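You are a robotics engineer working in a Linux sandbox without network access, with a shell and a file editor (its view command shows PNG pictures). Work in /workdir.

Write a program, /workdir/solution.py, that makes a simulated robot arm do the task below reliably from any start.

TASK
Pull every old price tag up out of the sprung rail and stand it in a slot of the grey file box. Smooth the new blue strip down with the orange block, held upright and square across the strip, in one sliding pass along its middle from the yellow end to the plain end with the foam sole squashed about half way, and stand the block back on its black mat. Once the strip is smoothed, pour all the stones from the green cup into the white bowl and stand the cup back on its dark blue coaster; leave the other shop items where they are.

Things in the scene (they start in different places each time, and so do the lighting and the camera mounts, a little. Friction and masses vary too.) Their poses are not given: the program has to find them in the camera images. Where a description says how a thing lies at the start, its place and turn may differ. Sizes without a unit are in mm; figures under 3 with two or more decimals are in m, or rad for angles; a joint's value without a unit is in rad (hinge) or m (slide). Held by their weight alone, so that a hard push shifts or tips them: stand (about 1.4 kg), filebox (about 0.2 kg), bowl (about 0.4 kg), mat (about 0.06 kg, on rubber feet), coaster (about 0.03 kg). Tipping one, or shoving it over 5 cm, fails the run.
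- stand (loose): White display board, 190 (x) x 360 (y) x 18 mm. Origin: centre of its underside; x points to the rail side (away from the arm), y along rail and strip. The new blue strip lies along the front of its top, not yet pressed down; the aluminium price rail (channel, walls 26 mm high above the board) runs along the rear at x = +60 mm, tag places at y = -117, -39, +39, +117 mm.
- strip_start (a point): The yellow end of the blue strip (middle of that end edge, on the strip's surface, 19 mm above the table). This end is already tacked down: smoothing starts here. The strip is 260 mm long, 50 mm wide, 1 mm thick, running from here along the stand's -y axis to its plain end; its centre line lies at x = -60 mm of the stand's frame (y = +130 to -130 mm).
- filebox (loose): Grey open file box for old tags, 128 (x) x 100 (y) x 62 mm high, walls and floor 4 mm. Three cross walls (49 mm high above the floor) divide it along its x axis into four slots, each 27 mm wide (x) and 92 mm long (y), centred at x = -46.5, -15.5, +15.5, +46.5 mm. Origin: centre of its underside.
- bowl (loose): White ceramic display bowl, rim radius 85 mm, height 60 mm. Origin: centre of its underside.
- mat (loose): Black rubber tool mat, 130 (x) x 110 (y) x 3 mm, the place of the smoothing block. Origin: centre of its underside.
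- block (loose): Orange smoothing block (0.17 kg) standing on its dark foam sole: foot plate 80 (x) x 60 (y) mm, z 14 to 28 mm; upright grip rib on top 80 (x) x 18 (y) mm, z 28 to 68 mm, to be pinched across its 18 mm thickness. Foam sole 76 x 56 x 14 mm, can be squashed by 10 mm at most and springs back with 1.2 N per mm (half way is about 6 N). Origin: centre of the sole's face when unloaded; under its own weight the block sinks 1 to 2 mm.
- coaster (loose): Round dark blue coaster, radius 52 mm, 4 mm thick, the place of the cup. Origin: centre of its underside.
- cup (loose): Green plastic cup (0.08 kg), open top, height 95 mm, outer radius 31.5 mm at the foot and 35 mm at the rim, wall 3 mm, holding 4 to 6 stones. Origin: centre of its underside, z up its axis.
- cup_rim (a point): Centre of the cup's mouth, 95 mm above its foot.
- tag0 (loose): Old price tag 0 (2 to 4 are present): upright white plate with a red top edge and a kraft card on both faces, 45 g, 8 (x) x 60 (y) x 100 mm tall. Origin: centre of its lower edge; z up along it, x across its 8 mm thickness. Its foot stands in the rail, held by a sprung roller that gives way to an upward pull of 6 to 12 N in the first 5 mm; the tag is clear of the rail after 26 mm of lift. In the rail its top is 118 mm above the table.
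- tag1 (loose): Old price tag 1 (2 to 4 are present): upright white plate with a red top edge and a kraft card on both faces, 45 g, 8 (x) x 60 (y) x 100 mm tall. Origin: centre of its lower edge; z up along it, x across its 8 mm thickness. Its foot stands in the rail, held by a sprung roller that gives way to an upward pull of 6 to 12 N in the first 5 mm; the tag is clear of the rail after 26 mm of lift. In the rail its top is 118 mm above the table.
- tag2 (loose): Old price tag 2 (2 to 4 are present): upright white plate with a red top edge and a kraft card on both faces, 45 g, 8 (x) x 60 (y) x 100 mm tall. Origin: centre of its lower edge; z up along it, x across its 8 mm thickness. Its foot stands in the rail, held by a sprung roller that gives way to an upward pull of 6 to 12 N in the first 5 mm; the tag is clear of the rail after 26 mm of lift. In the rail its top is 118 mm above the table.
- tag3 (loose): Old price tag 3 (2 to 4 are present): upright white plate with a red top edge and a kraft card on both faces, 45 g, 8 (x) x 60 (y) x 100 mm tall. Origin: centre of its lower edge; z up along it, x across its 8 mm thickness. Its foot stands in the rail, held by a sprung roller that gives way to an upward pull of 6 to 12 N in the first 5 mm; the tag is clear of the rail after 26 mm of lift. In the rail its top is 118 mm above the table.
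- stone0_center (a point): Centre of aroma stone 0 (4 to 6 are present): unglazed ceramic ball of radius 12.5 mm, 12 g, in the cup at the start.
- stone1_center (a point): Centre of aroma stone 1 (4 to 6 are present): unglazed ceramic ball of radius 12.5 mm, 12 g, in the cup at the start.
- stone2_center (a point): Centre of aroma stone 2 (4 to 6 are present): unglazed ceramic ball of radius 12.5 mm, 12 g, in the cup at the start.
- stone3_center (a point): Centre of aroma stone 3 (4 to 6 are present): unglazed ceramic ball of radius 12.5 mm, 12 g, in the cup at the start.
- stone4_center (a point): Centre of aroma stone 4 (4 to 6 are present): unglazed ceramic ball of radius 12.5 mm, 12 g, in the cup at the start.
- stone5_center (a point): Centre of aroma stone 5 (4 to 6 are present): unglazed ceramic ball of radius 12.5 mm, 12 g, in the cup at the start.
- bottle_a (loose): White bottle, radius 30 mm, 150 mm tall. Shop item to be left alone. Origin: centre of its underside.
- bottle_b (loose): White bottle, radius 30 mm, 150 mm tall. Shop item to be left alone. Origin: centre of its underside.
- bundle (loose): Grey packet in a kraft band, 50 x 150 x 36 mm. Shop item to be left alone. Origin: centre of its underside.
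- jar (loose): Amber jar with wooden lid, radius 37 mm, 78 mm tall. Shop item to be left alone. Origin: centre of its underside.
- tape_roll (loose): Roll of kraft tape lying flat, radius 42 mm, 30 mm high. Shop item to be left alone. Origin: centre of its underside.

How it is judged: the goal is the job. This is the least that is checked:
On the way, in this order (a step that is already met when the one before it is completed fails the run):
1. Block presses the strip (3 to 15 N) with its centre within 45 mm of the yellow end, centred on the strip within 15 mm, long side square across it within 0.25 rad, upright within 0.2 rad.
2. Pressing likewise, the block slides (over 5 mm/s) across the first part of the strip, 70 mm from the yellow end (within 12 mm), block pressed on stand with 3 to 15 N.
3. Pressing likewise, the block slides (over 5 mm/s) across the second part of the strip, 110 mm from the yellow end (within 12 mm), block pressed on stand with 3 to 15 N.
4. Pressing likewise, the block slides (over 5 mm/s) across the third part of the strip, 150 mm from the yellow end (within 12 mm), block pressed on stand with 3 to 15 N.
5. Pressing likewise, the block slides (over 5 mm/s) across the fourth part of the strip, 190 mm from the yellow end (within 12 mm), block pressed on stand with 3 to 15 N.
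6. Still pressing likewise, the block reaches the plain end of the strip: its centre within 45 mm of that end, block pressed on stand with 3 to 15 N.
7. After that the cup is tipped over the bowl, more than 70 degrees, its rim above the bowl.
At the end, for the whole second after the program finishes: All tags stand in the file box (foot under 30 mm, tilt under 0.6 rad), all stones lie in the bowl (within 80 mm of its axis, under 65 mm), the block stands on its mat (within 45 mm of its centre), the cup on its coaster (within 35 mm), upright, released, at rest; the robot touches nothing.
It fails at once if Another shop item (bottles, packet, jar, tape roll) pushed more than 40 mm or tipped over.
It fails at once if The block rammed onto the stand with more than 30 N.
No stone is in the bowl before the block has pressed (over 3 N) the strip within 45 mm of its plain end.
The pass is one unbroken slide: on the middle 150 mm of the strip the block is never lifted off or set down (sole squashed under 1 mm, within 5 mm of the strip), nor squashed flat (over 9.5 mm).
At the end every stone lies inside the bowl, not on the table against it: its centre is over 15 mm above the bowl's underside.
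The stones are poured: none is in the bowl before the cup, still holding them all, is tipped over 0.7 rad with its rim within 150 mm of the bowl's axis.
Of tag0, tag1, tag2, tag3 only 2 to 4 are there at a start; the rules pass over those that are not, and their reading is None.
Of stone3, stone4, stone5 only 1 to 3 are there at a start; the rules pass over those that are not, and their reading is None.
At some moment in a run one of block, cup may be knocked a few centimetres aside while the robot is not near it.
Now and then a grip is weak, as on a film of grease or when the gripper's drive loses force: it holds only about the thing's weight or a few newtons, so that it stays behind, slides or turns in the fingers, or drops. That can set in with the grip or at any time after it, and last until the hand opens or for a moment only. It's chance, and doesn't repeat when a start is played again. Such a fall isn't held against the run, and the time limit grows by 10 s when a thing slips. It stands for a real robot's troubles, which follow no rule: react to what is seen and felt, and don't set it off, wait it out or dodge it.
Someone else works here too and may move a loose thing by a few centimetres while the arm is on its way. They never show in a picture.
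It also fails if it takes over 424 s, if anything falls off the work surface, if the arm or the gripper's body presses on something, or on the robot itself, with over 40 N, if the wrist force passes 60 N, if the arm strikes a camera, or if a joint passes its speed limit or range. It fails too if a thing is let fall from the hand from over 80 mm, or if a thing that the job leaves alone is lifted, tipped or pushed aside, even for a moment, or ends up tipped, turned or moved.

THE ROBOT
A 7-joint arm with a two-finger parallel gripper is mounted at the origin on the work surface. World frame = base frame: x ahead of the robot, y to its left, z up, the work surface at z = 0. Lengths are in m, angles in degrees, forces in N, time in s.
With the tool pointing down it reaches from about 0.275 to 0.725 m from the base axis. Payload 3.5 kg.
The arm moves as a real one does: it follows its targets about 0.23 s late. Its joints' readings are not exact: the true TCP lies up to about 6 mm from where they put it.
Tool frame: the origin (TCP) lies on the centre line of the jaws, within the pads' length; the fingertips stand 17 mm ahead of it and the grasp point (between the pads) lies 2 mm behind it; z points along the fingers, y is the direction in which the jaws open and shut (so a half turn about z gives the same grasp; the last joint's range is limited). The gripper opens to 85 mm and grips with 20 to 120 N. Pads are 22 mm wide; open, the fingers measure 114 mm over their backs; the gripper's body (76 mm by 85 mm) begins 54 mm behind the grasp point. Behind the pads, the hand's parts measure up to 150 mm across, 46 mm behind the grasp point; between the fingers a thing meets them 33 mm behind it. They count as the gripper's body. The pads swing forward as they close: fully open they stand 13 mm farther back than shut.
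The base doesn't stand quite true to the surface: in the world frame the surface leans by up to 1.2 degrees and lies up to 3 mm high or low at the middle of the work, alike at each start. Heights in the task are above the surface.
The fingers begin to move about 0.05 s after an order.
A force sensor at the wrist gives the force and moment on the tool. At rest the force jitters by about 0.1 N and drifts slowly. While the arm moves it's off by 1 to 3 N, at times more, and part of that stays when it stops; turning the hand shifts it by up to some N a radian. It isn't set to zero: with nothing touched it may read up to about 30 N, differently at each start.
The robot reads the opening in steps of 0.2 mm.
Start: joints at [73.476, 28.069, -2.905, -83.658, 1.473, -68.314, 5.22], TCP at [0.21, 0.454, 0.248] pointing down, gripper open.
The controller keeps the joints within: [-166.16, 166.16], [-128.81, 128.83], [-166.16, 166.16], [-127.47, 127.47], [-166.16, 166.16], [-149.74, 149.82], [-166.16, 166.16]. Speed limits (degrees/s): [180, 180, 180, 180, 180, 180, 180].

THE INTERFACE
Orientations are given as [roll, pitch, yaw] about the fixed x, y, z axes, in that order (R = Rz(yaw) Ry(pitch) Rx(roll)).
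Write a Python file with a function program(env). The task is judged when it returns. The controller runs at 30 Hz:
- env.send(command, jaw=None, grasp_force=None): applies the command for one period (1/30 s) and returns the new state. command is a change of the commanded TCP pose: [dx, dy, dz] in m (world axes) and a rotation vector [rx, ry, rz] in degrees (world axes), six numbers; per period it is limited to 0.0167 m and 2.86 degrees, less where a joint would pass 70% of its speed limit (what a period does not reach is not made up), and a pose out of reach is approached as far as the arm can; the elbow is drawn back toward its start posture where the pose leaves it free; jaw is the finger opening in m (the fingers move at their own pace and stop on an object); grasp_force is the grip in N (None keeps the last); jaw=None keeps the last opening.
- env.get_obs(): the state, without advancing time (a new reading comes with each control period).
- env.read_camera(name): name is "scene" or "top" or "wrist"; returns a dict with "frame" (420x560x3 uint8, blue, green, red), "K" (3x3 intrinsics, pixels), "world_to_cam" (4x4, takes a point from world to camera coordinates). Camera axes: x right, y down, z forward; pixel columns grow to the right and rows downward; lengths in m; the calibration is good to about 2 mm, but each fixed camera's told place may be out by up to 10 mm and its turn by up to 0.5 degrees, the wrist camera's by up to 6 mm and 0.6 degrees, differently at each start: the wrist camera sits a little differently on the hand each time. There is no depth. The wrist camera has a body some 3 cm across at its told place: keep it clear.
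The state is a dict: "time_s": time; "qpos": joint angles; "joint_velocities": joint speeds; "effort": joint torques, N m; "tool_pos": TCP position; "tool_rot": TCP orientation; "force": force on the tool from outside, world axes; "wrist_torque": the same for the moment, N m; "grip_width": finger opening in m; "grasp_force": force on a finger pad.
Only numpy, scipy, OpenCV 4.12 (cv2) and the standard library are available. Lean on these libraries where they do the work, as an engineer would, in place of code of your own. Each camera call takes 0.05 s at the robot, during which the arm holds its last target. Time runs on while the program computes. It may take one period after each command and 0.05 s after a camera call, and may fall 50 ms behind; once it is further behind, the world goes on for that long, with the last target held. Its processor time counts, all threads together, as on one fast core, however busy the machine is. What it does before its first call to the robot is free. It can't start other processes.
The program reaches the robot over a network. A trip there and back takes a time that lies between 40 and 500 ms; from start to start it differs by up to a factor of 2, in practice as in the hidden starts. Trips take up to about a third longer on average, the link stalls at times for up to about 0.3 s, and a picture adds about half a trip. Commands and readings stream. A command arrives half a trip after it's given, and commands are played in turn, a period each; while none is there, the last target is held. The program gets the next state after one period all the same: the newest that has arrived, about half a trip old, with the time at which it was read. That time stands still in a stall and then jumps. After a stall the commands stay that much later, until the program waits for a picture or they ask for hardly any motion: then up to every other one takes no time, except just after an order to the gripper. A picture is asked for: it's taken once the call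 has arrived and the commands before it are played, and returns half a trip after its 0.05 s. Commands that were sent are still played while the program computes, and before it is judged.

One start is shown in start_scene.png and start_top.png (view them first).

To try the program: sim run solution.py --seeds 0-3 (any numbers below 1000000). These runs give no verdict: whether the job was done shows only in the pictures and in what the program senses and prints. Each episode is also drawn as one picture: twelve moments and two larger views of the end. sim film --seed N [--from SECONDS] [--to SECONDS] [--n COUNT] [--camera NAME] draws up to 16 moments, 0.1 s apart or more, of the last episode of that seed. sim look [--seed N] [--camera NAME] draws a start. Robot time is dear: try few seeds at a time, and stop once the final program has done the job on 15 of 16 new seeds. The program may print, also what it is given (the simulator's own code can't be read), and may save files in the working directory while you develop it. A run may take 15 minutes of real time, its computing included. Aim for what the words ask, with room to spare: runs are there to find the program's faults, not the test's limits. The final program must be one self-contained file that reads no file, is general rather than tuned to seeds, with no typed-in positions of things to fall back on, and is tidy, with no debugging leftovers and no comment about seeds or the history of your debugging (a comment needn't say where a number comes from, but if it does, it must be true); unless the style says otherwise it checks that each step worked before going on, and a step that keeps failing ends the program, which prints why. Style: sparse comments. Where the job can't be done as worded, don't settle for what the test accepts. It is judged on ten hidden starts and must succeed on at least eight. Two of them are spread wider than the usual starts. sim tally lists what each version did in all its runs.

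View /workdir/start_scene.png

View /workdir/start_top.png

```bash
cd /workdir; ls -la; sim --help; sim run --help; sim look --help; sim film --help; nproc; python3 -V
```

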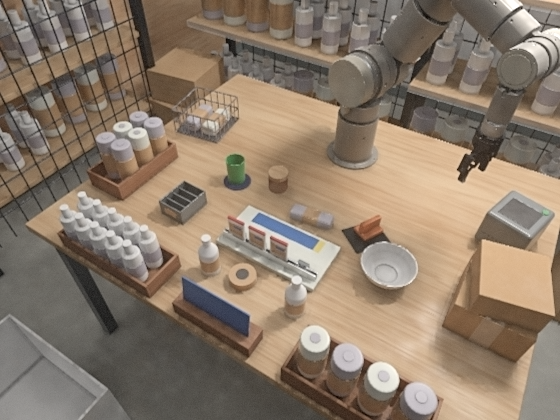

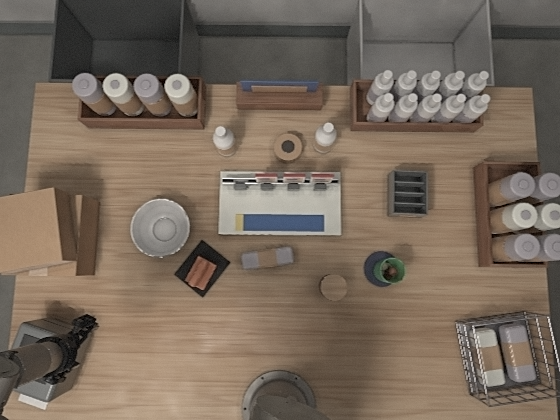

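```text
total 712
drwxr-xr-x  3 agent agent   4096 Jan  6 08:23 .
drwxr-xr-x 23 root  root    4096 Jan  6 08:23 ..
drwxr-xr-x  2 agent agent   4096 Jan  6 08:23 pics
-rw-r--r--  1 agent agent 381530 Jan  1  1970 start_scene.png
-rw-r--r--  1 agent agent 329579 Jan  1  1970 start_top.png
usage: sim [-h] {run,look,film,tally} ...

positional arguments:
  {run,look,film,tally}

options:
  -h, --help            show this help message and exit
usage: sim run [-h] [--seeds SEEDS] [--film] program

positional arguments:
  program

options:
  -h, --help     show this help message and exit
  --seeds SEEDS
  --film
usage: sim look [-h] [--seed SEED] [--camera CAMERA]

options:
  -h, --help       show this help message and exit
  --seed SEED
  --camera CAMERA
usage: sim film [-h] [--seed SEED] [--from START] [--to STOP] [--n N]
                [--camera CAMERA]

options:
  -h, --help       show this help message and exit
  --seed SEED
  --from START
  --to STOP
  --n N
  --camera CAMERA
4
Python 3.13.15
```

```bash
cd /workdir; for s in 0 1 2 3 4 5; do sim look --seed $s --camera top; done; sim look --seed 0 --camera wrist; sim look --seed 0; ls pics; python3 -c "import cv2,scipy,numpy;print(cv2.__version__,scipy.__version__,numpy.__version__)"; pip list 2>/dev/null
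```

```text
picture: /workdir/pics/look_1.png
picture: /workdir/pics/look_2.png
picture: /workdir/pics/look_3.png
picture: /workdir/pics/look_4.png
picture: /workdir/pics/look_5.png
picture: /workdir/pics/look_6.png
picture: /workdir/pics/look_7.png
picture: /workdir/pics/look_8.png
look_1.png
look_2.png
look_3.png
look_4.png
look_5.png
look_6.png
look_7.png
look_8.png
4.12.0 1.16.1 2.3.5
```

```bash
cd /workdir; python3 -c "
import cv2,numpy as np
im=[cv2.imread(f'pics/look_{i}.png') for i in range(1,9)]
print([i.shape for i in im])
cv2.imwrite('m.png',np.vstack([np.hstack(im[:3]),np.hstack(im[3:6])]))
cv2.imwrite('m2.png',np.hstack(im[6:]))"
```

View /workdir/m.png

View /workdir/m2.png

```text
[(420, 560, 3), (420, 560, 3), (420, 560, 3), (420, 560, 3), (420, 560, 3), (420, 560, 3), (420, 560, 3), (420, 560, 3)]
```

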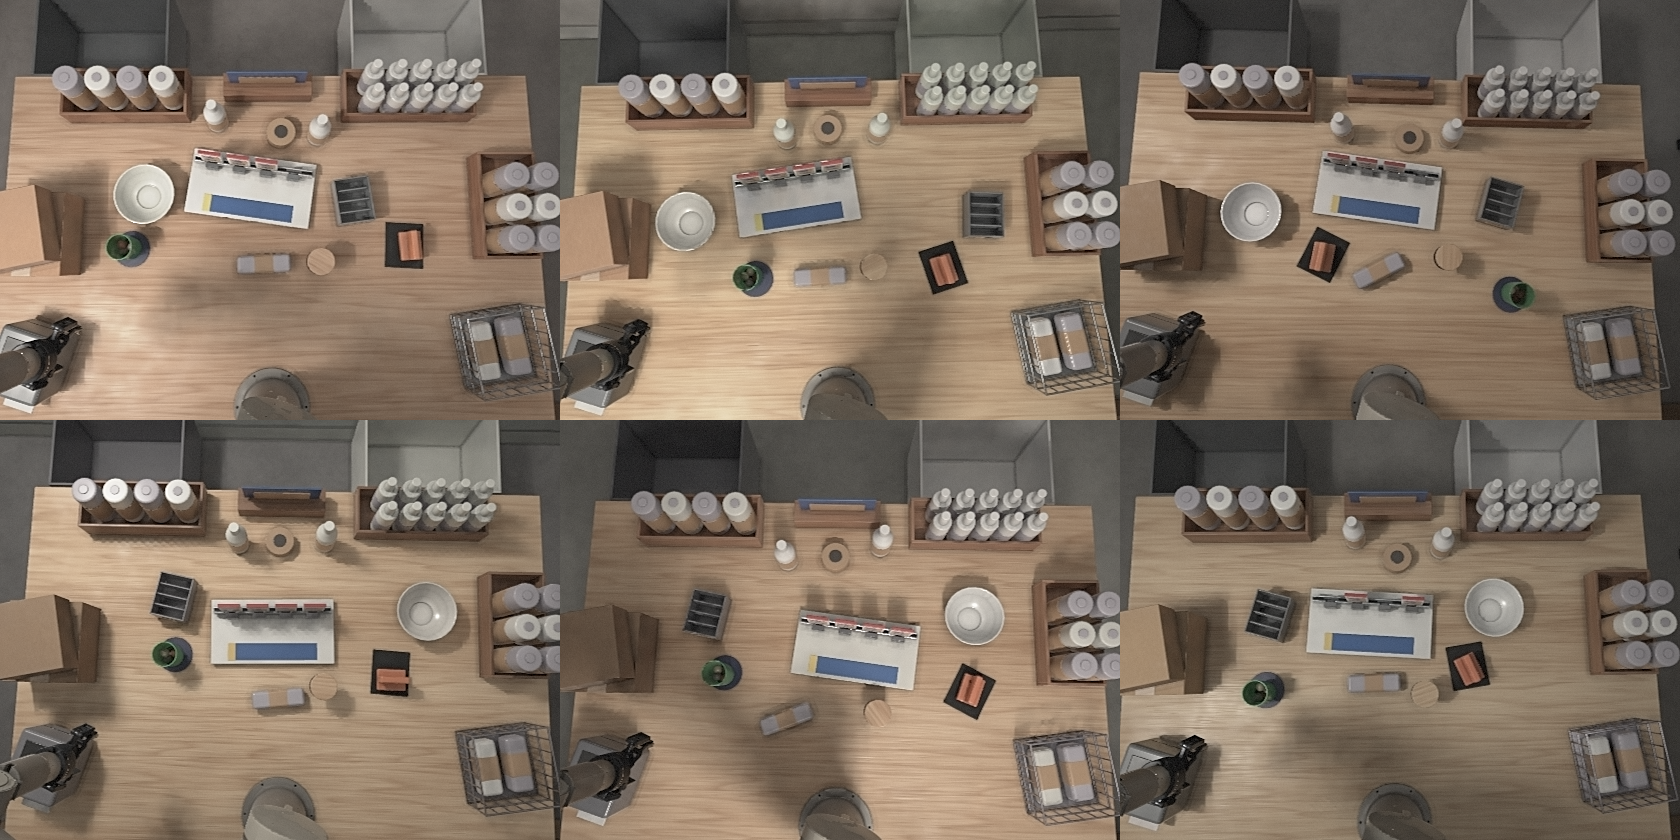

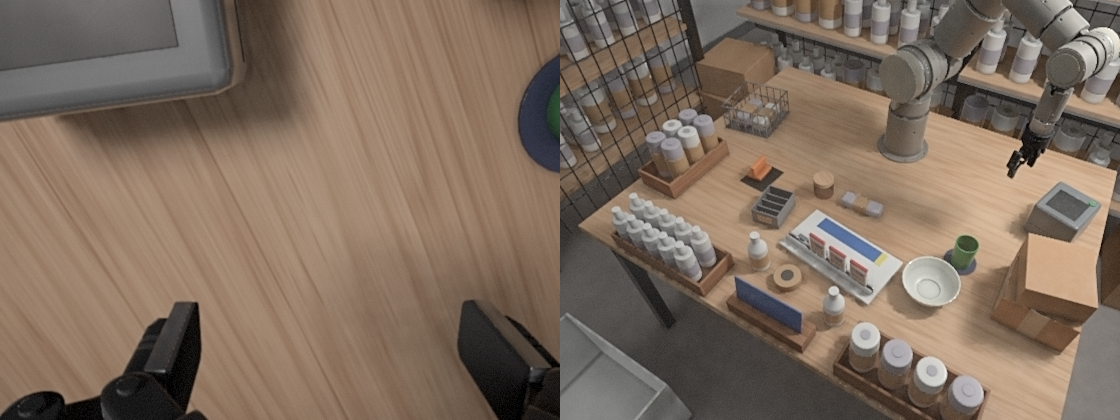

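```bash
mkdir -p /workdir/dev && cd /workdir && cat > dev/probe.py <<'E'
import numpy as np, cv2, pickle
from scipy.spatial.transform import Rotation as Rot
def program(env):
    np.set_printoptions(precision=4,suppress=True,linewidth=150)
    o=env.get_obs(); print(o)
    log=[];pics=[]
    def shot(n):
        c=env.read_camera(n); pics.append((n,c,env.get_obs())); return c
    for n in ('top','scene','wrist'):
        c=shot(n); print(n,c.keys(),c['K'],c['world_to_cam'],np.linalg.inv(c['world_to_cam']),sep='\n')
    R=Rot.from_euler('xyz',o['tool_rot'],degrees=True); p=np.array(o['tool_pos'])
    T=np.eye(4);T[:3,:3]=R.as_matrix();T[:3,3]=p
    print('cam in tool',np.linalg.inv(T)@np.linalg.inv(c['world_to_cam']))
    st={'p':p,'R':R}
    def go(p1,R1,n):
        dp=np.array(p1)-st['p']; dr=(R1*st['R'].inv()).as_rotvec(degrees=True)
        s=np.diff((1-np.cos(np.linspace(0,np.pi,n+1)))/2)
        for k in s: log.append(env.send(np.r_[dp*k,dr*k]))
        for k in range(25): log.append(env.send(np.zeros(6)))
        st['p']=np.array(p1);st['R']=R1
        o=log[-1];print(o['time_s'],np.array(p1),np.array(o['tool_pos']),np.array(o['tool_rot']),np.array(o['qpos']),np.array(o['force']))
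    E=lambda y,p=0,r=0:Rot.from_euler('xyz',[r,p,0],degrees=True)*Rot.from_euler('xyz',[180,0,y],degrees=True)
    y0=o['tool_rot'][2]
    go([.3,.35,.3],R,40);shot('wrist')
    for P,y in (([.42,.25,.28],y0),([.42,0.1,.28],y0-45),([.45,0,.28],y0-90),([.42,-.25,.28],y0-90),([.42,-.25,.28],y0-150),([.5,0,.25],y0-90)):
        go(P,E(y),70);shot('wrist');shot('top')
    go([.5,0,.3],E(y0-90,-30),50)
    go([.5,0,.3],E(y0-90,0,30),50)
    go([.45,0,.35],E(y0-90,20,-30),70)
    pickle.dump((log,pics),open('dev/probe.pkl','wb'))
E
sim run dev/probe.py --seeds 0
```

```text
seed 0: ran (36.71 s)
  peaks (forces smoothed over 0.04 s; joint_speed as a share of its limit): {'wrist_N': 0.6, 'joint_speed': 0.29}
  printed:
    {'time_s': 0.0, 'qpos': array([ 73.4819,  28.0719,  -2.7981, -83.6632,   1.5311, -68.3117,   5.2198]), 'joint_velocities': array([-0.0586, -0.073 , -0.0486,  0.0424,  0.0776,  0.2424,  0.023 ]), 'effort': array([ -0.7087, -75.8386,  -7.9049,  27.0104,  -2.0102,  -0.0609,   0.0062]), 'tool_pos': array([0.209 , 0.4543, 0.248 ]), 'tool_rot': array([-179.8953,    0.0221,   65.2269]), 'force': array([  9.2684,  18.1111, -30.3551]), 'wrist_torque': array([ 0.4331, -0.5456, -0.1959]), 'grasp_force': 0.0, 'grip_width': 0.085324}
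    top
    dict_keys(['frame', 'K', 'world_to_cam'])
    [[419.6856   0.     275.9843]
     [  0.     419.6856 210.3832]
     [  0.       0.       1.    ]]
    [[-0.0102 -0.9999 -0.0115 -0.0079]
     [-0.9925  0.0115 -0.122   0.5456]
     [ 0.1221  0.0102 -0.9925  1.1608]
     [ 0.      0.      0.      1.    ]]
    [[-0.0102 -0.9925  0.1221  0.3997]
     [-0.9999  0.0115  0.0102 -0.026 ]
     [-0.0115 -0.122  -0.9925  1.2185]
     [ 0.      0.      0.      1.    ]]
    scene
    dict_keys(['frame', 'K', 'world_to_cam'])
    [[419.4577   0.     277.1999]
     [  0.     419.4577 217.1036]
     [  0.       0.       1.    ]]
    [[-0.5068  0.8617  0.0258  0.2568]
     [ 0.6375  0.3949 -0.6615 -0.279 ]
     [-0.5802 -0.3188 -0.7495  1.7308]
     [ 0.      0.      0.      1.    ]]
    [[-0.5068  0.6375 -0.5802  1.3123]
     [ 0.8617  0.3949 -0.3188  0.4407]
     [ 0.0258 -0.6615 -0.7495  1.106 ]
     [ 0.      0.      0.      1.    ]]
    wrist
    dict_keys(['frame', 'K', 'world_to_cam'])
    [[440.3065   0.     283.5947]
     [  0.     440.3065 210.1939]
     [  0.       0.       1.    ]]
    [[ 0.908  -0.419  -0.0015  0.0142]
     [-0.3997 -0.8672  0.297   0.4391]
     [-0.1257 -0.2691 -0.9549  0.5279]
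     [ 0.      0.      0.      1.    ]]
    [[ 0.908  -0.3997 -0.1257  0.229 ]
     [-0.419  -0.8672 -0.2691  0.5288]
     [-0.0015  0.297  -0.9549  0.3737]
     [ 0.      0.      0.      1.    ]]
    cam in tool [[-0.     -0.955  -0.2966  0.076 ]
     [ 1.     -0.0001  0.0003 -0.0133]
     [-0.0003 -0.2966  0.955  -0.1257]
     [ 0.      0.      0.      1.    ]]
    3.15 [0.3  0.35 0.3 ] [0.3012 0.3491 0.3003] [-179.9761   -0.0106   65.0716] [ 60.5741  21.7635  -6.2826 -84.3678   2.4457 -73.9949 -11.0096] [  9.5281  18.1459 -30.7861]
    6.6833 [0.42 0.25 0.28] [0.4216 0.2499 0.28  ] [179.8928  -0.0196  65.2017] [ 40.8257  26.0979  -5.398  -81.4171   2.3984 -72.5303 -29.9435] [  9.3896  18.3089 -30.3924]
    10.575 [0.42 0.1  0.28] [0.4211 0.0994 0.2803] [179.9116  -0.0227  20.1414] [ 31.0239  21.8528 -14.1442 -89.386    5.482  -69.4239  -4.2111] [ 13.2333  15.7863 -30.2928]
    14.4667 [0.45 0.   0.28] [ 0.4509 -0.0005  0.2803] [179.8804   0.0303 -24.8463] [ 17.1873  24.5611 -14.6147 -85.6212   6.2837 -70.7148  26.6006] [ 14.1356  10.9725 -30.2482]
    18.3583 [ 0.42 -0.25  0.28] [ 0.4217 -0.2507  0.2804] [179.8892  -0.0397 -24.8041] [-18.7708  27.2324  -8.2555 -80.1531   3.8279 -72.8504  -2.4449] [ 14.2668  10.9341 -30.1494]
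    22.25 [ 0.42 -0.25  0.28] [ 0.4209 -0.2505  0.2803] [179.8572   0.0158 -84.8492] [-16.9094  28.5177 -11.4581 -78.8829   5.6177 -73.2867  56.2092] [ 10.0172   6.3856 -30.3488]
    26.1417 [0.5  0.   0.25] [ 0.5013 -0.0008  0.2503] [179.8883  -0.0487 -24.8435] [  4.3193  26.108    3.1083 -85.6009  -1.6008 -68.3498  32.5462] [ 14.2549  10.9835 -30.1477]
    29.3667 [0.5 0.  0.3] [ 0.5011 -0.001   0.301 ] [-166.4567  -27.0437  -28.1603] [  22.9109    9.6067  -14.5958 -111.4495   -4.5974  -29.672    37.4334] [ 13.6794  10.9413 -27.1661]
    31.8667 [0.5 0.  0.3] [0.5015 0.0002 0.2999] [-152.3703   12.1122  -21.8583] [-17.3488  28.7816   5.7431 -73.6706  26.5843 -85.0753   8.6249] [ 14.272   11.6422 -30.7379]
    35.0333 [0.45 0.   0.35] [ 0.4514 -0.0012  0.3507] [144.8743   6.3733 -21.5167] [  21.0675   35.8155    2.2133  -67.5684  -22.3326 -105.5839   42.2426] [ 14.0384  11.0406 -31.9287]
seed 0 drawn, picture: /workdir/pics/film_1_0.png
1 run
```

```bash
cd /workdir; cat > dev/a.py <<'E'
import pickle,cv2,numpy as np
from scipy.spatial.transform import Rotation as Rot
from scipy.optimize import least_squares
np.set_printoptions(precision=4,suppress=True,linewidth=150)
log,pics=pickle.load(open('dev/probe.pkl','rb'))
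w=[c['frame'] for n,c,o in pics if n=='wrist'][2:]
cv2.imwrite('m.png',np.vstack([np.hstack(w[:3]),np.hstack(w[3:6])]))
for n,c,o in pics:
    if n=='wrist':
        T=np.eye(4);T[:3,:3]=Rot.from_euler('xyz',o['tool_rot'],degrees=True).as_matrix();T[:3,3]=o['tool_pos']
        print((np.linalg.inv(T)@np.linalg.inv(c['world_to_cam']))[:3].ravel())
Q=np.radians([o['qpos'] for o in log]);P=np.array([o['tool_pos'] for o in log]);R=Rot.from_euler('xyz',[o['tool_rot'] for o in log],degrees=True)
import itertools
def fk(q,x,sg):
    Rm=Rot.identity(len(q));p=np.zeros((len(q),3))
    for i in range(7):
        p=p+Rm.apply(x[3*i:3*i+3])
        ax=np.array([0,0,1.]) if i%2==0 else np.array([0,1.,0])
        Rm=Rm*Rot.from_rotvec(np.outer(q[:,i]*sg[i],ax))
    return p+Rm.apply([0,0,x[21]]),Rm*Rot.from_rotvec(x[22:25])
best=[]
for sg in itertools.product([1,-1],repeat=7):
    _,Rm=fk(Q[::20],np.zeros(25),sg)
    d=Rm.inv()*R[::20]
    best.append(((d.mean().inv()*d).magnitude().mean(),sg,d.mean().as_rotvec()))
best.sort(key=lambda b:b[0]);print(best[:3])
sg=best[0][1]
x0=np.zeros(25);x0[22:]=best[0][2]
def res(x):
    p,Rm=fk(Q,x,sg);return np.r_[(p-P).ravel(),(Rm.inv()*R).as_rotvec().ravel(),1e-3*x[:21]]
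r=least_squares(res,x0);print(r.x[:21].reshape(7,3),r.x[21:],np.abs(r.fun).max())
print(np.diff([o['time_s'] for o in log])[:100])
E
python3 dev/a.py
```

View /workdir/m.png

View /workdir/pics/film_1_0.png

```text
[ 0.     -0.955  -0.2967  0.0759  1.     -0.0001  0.0003 -0.0133 -0.0003 -0.2967  0.955  -0.1256]
[-0.0006 -0.9549 -0.2969  0.0759  1.     -0.0004 -0.0006 -0.0134  0.0005 -0.2969  0.9549 -0.1255]
[ 0.0002 -0.9548 -0.2972  0.0761  1.      0.0001  0.0002 -0.0132 -0.0002 -0.2972  0.9548 -0.1254]
[-0.0001 -0.955  -0.2967  0.0759  1.     -0.0002  0.0003 -0.0133 -0.0003 -0.2967  0.955  -0.1256]
[-0.0001 -0.9549 -0.2969  0.0759  1.     -0.0002  0.0004 -0.0133 -0.0004 -0.2969  0.9549 -0.1256]
[ 0.0001 -0.955  -0.2964  0.0761  1.      0.      0.0004 -0.0133 -0.0004 -0.2964  0.955  -0.1257]
[-0.0001 -0.9549 -0.2968  0.0759  1.     -0.0002  0.0004 -0.0132 -0.0005 -0.2968  0.9549 -0.1256]
[ 0.0001 -0.955  -0.2967  0.076   1.     -0.      0.0004 -0.0133 -0.0004 -0.2967  0.955  -0.1257]
[(np.float64(7.647107940209014e-16), (1, 1, 1, -1, 1, -1, 1), array([ 0.    , -0.    ,  3.1416])), (np.float64(0.17538524968475963), (1, 1, 1, -1, -1, -1, 1), array([-0.0211, -0.2108, -3.0918])), (np.float64(0.20649447535260226), (1, 1, -1, -1, 1, -1, 1), array([ 0.0545,  0.1332, -2.9263]))]
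[[-0.     -0.      0.1724]
 [ 0.      0.0597  0.1724]
 [-0.      0.0597  0.2083]
 [ 0.     -0.0497  0.2083]
 [-0.     -0.0497  0.1656]
 [ 0.     -0.038   0.1656]
 [-0.     -0.038   0.    ]] [0.3441 0.     0.     3.1416] 0.00020834494729969077
[0.0333 0.0333 0.0334 0.0333 0.025  0.0417 0.0333 0.0333 0.0334 0.0333 0.0333 0.0334 0.0333 0.0333 0.0334 0.0333 0.0333 0.0334 0.0333 0.0333 0.0334
 0.0333 0.0333 0.0334 0.0333 0.0333 0.0334 0.0333 0.0333 0.0334 0.0333 0.0333 0.0334 0.0333 0.0333 0.0334 0.0333 0.025  0.0417 0.0333 0.0333 0.0334
 0.0333 0.0333 0.0334 0.0333 0.0333 0.0334 0.0333 0.0333 0.0334 0.0333 0.0333 0.025  0.0417 0.0333 0.0334 0.0333 0.0333 0.0334 0.0333 0.0333 0.0334
 0.0333 0.4    0.0333 0.0334 0.0333 0.0333 0.0334 0.0333 0.025  0.0417 0.0333 0.0333 0.0334 0.0333 0.0333 0.0334 0.0333 0.0333 0.0334 0.0333 0.025
 0.0417 0.0333 0.0333 0.0334 0.0333 0.0333 0.0334 0.0333 0.0333 0.0334 0.0333 0.0333 0.0334 0.0333 0.0333 0.0334]
```

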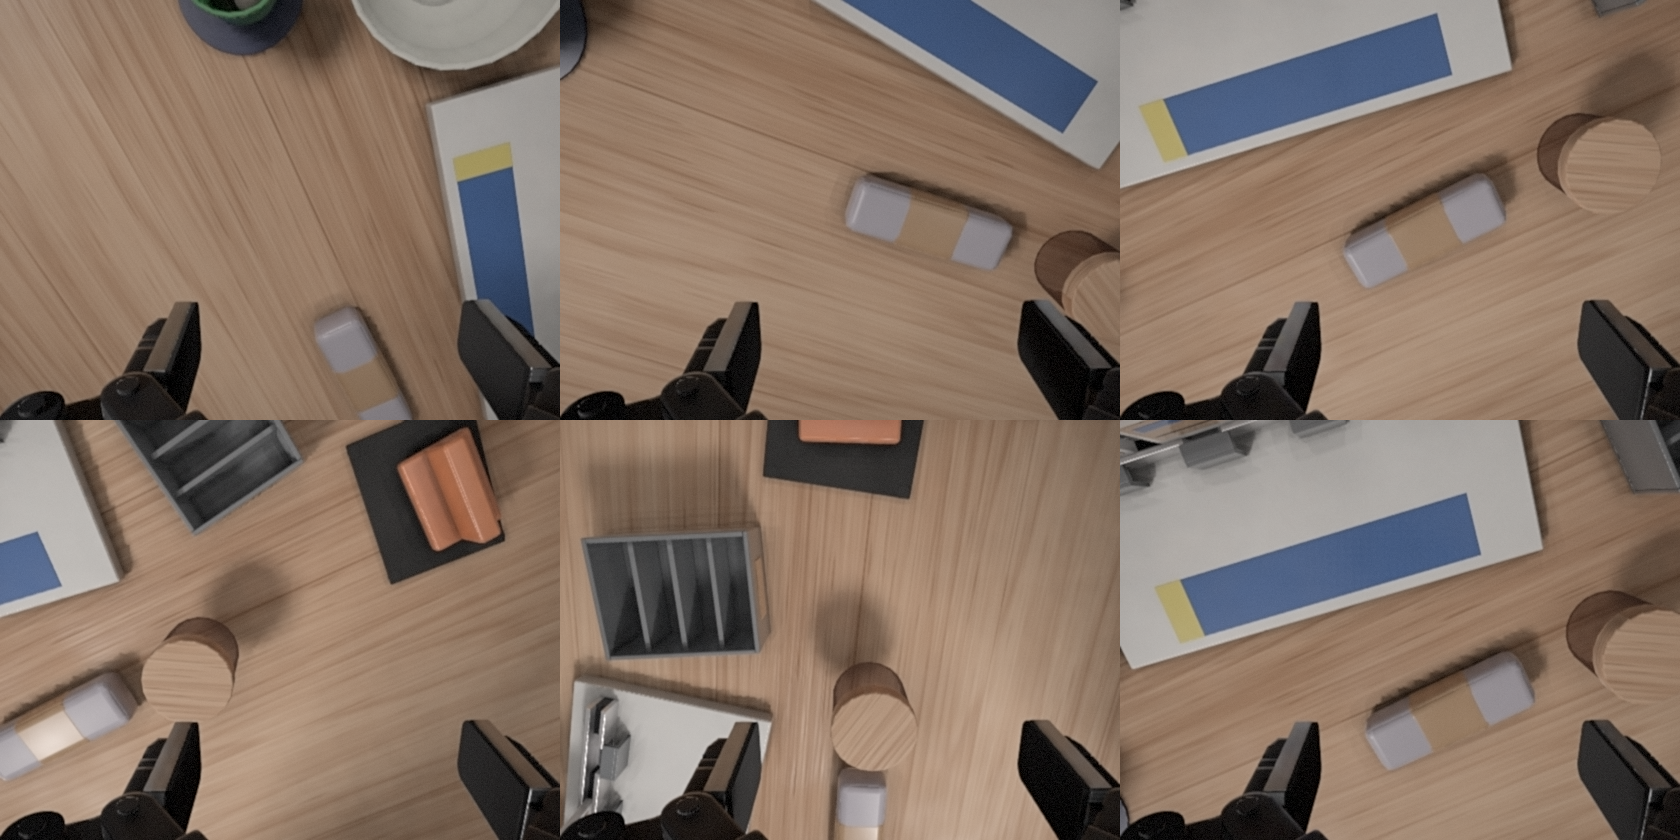

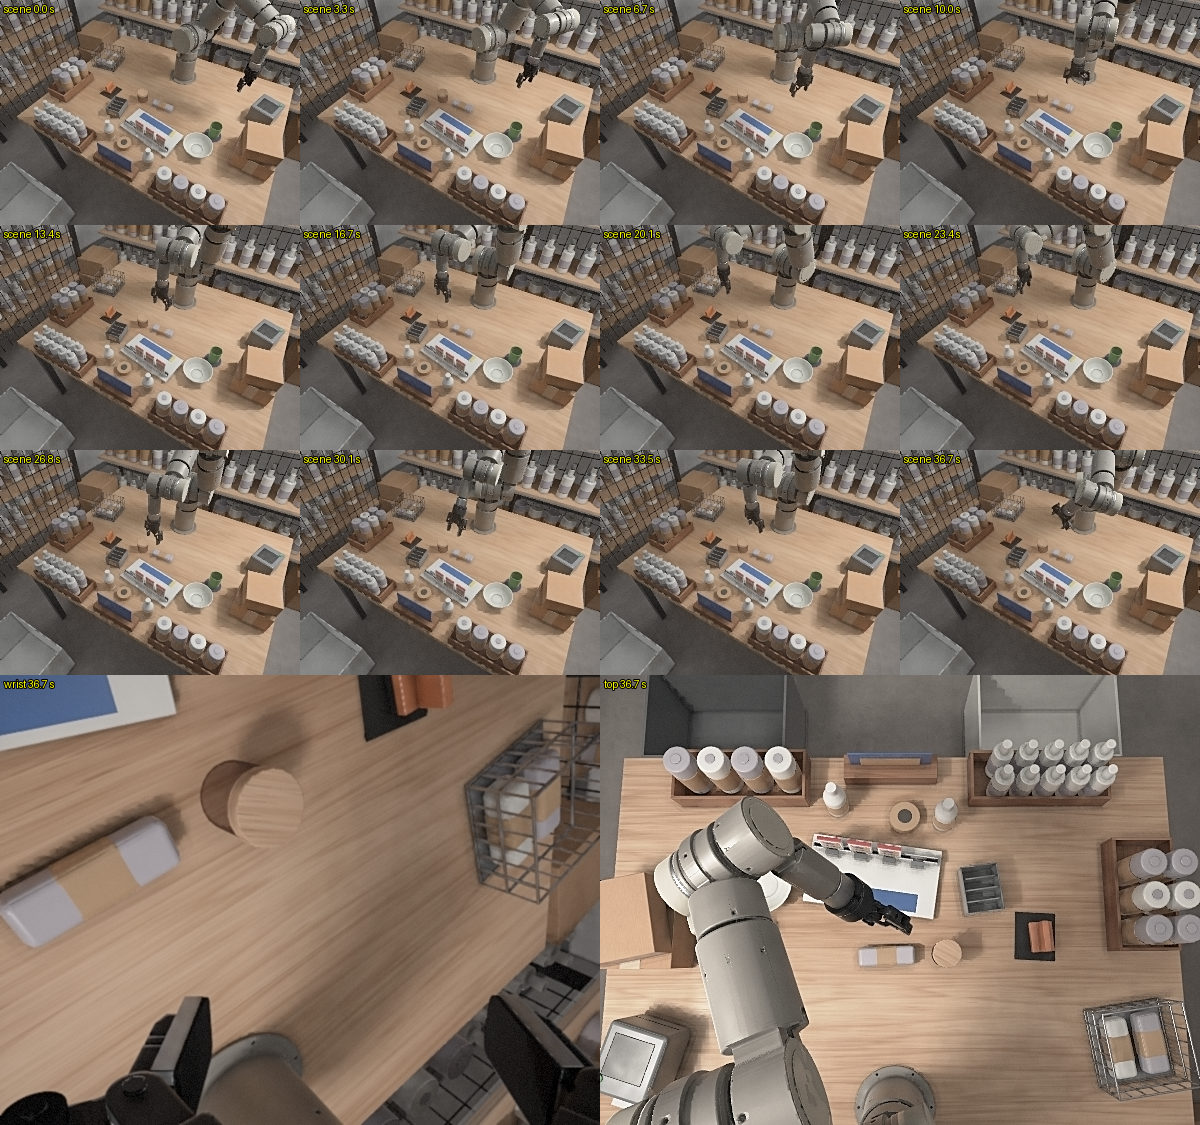

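```bash
cd /workdir; cat > dev/plot.py <<'E'
import cv2,numpy as np
def plot(t,series,fn,H=220,W=1500):
    rows=[]
    for name,Y in series:
        Y=np.array(Y,float).reshape(len(t),-1);im=np.full((H,W,3),255,np.uint8)
        lo,hi=Y.min(),Y.max()+1e-9
        X=(np.array(t)-t[0])/(t[-1]-t[0])*(W-60)+55
        for v in np.linspace(lo,hi,5):
            y=int(H-15-(v-lo)/(hi-lo)*(H-30));cv2.line(im,(50,y),(W,y),(220,220,220));cv2.putText(im,f'{v:.3g}',(0,y+4),0,.4,(0,0,0))
        for v in np.linspace(t[0],t[-1],16)[:-1]:
            x=int((v-t[0])/(t[-1]-t[0])*(W-60)+55);cv2.line(im,(x,0),(x,H),(230,230,230));cv2.putText(im,f'{v:.1f}',(x,H-2),0,.35,(0,0,0))
        for k in range(Y.shape[1]):
            cv2.polylines(im,[np.c_[X,H-15-(Y[:,k]-lo)/(hi-lo)*(H-30)].astype(np.int32)],False,[(0,0,220),(0,160,0),(220,0,0),(0,0,0),(200,0,200),(0,180,180),(180,180,0)][k],1)
        cv2.putText(im,name,(60,14),0,.5,(0,0,0));rows.append(im)
    cv2.imwrite(fn,np.vstack(rows))
E
cat > dev/b.py <<'E'
import pickle,cv2,numpy as np
from plot import plot
log,pics=pickle.load(open('dev/probe.pkl','rb'))
t=[o['time_s'] for o in log];g=lambda k:np.array([o[k] for o in log])
plot(t,[('F',g('force')-g('force')[0]),('Fz',g('force')[:,2]),('T',g('wrist_torque')),('p',g('tool_pos'))],'m.png')
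cv2.imwrite('m2.png',cv2.resize(pics[0][1]['frame'][80:330,80:470],None,fx=4,fy=4,interpolation=cv2.INTER_CUBIC))
E
python3 dev/b.py; for s in $(seq 6 29); do sim look --seed $s --camera top >/dev/null; done; python3 -c "
import cv2,numpy as np
im=[cv2.imread(f'pics/look_{i}.png')[60:350,40:520] for i in range(9,33)]
cv2.imwrite('m3.png',np.vstack([np.hstack(im[i:i+4]) for i in range(0,24,4)]))"
```

View /workdir/m.png

View /workdir/m2.png

View /workdir/m3.png

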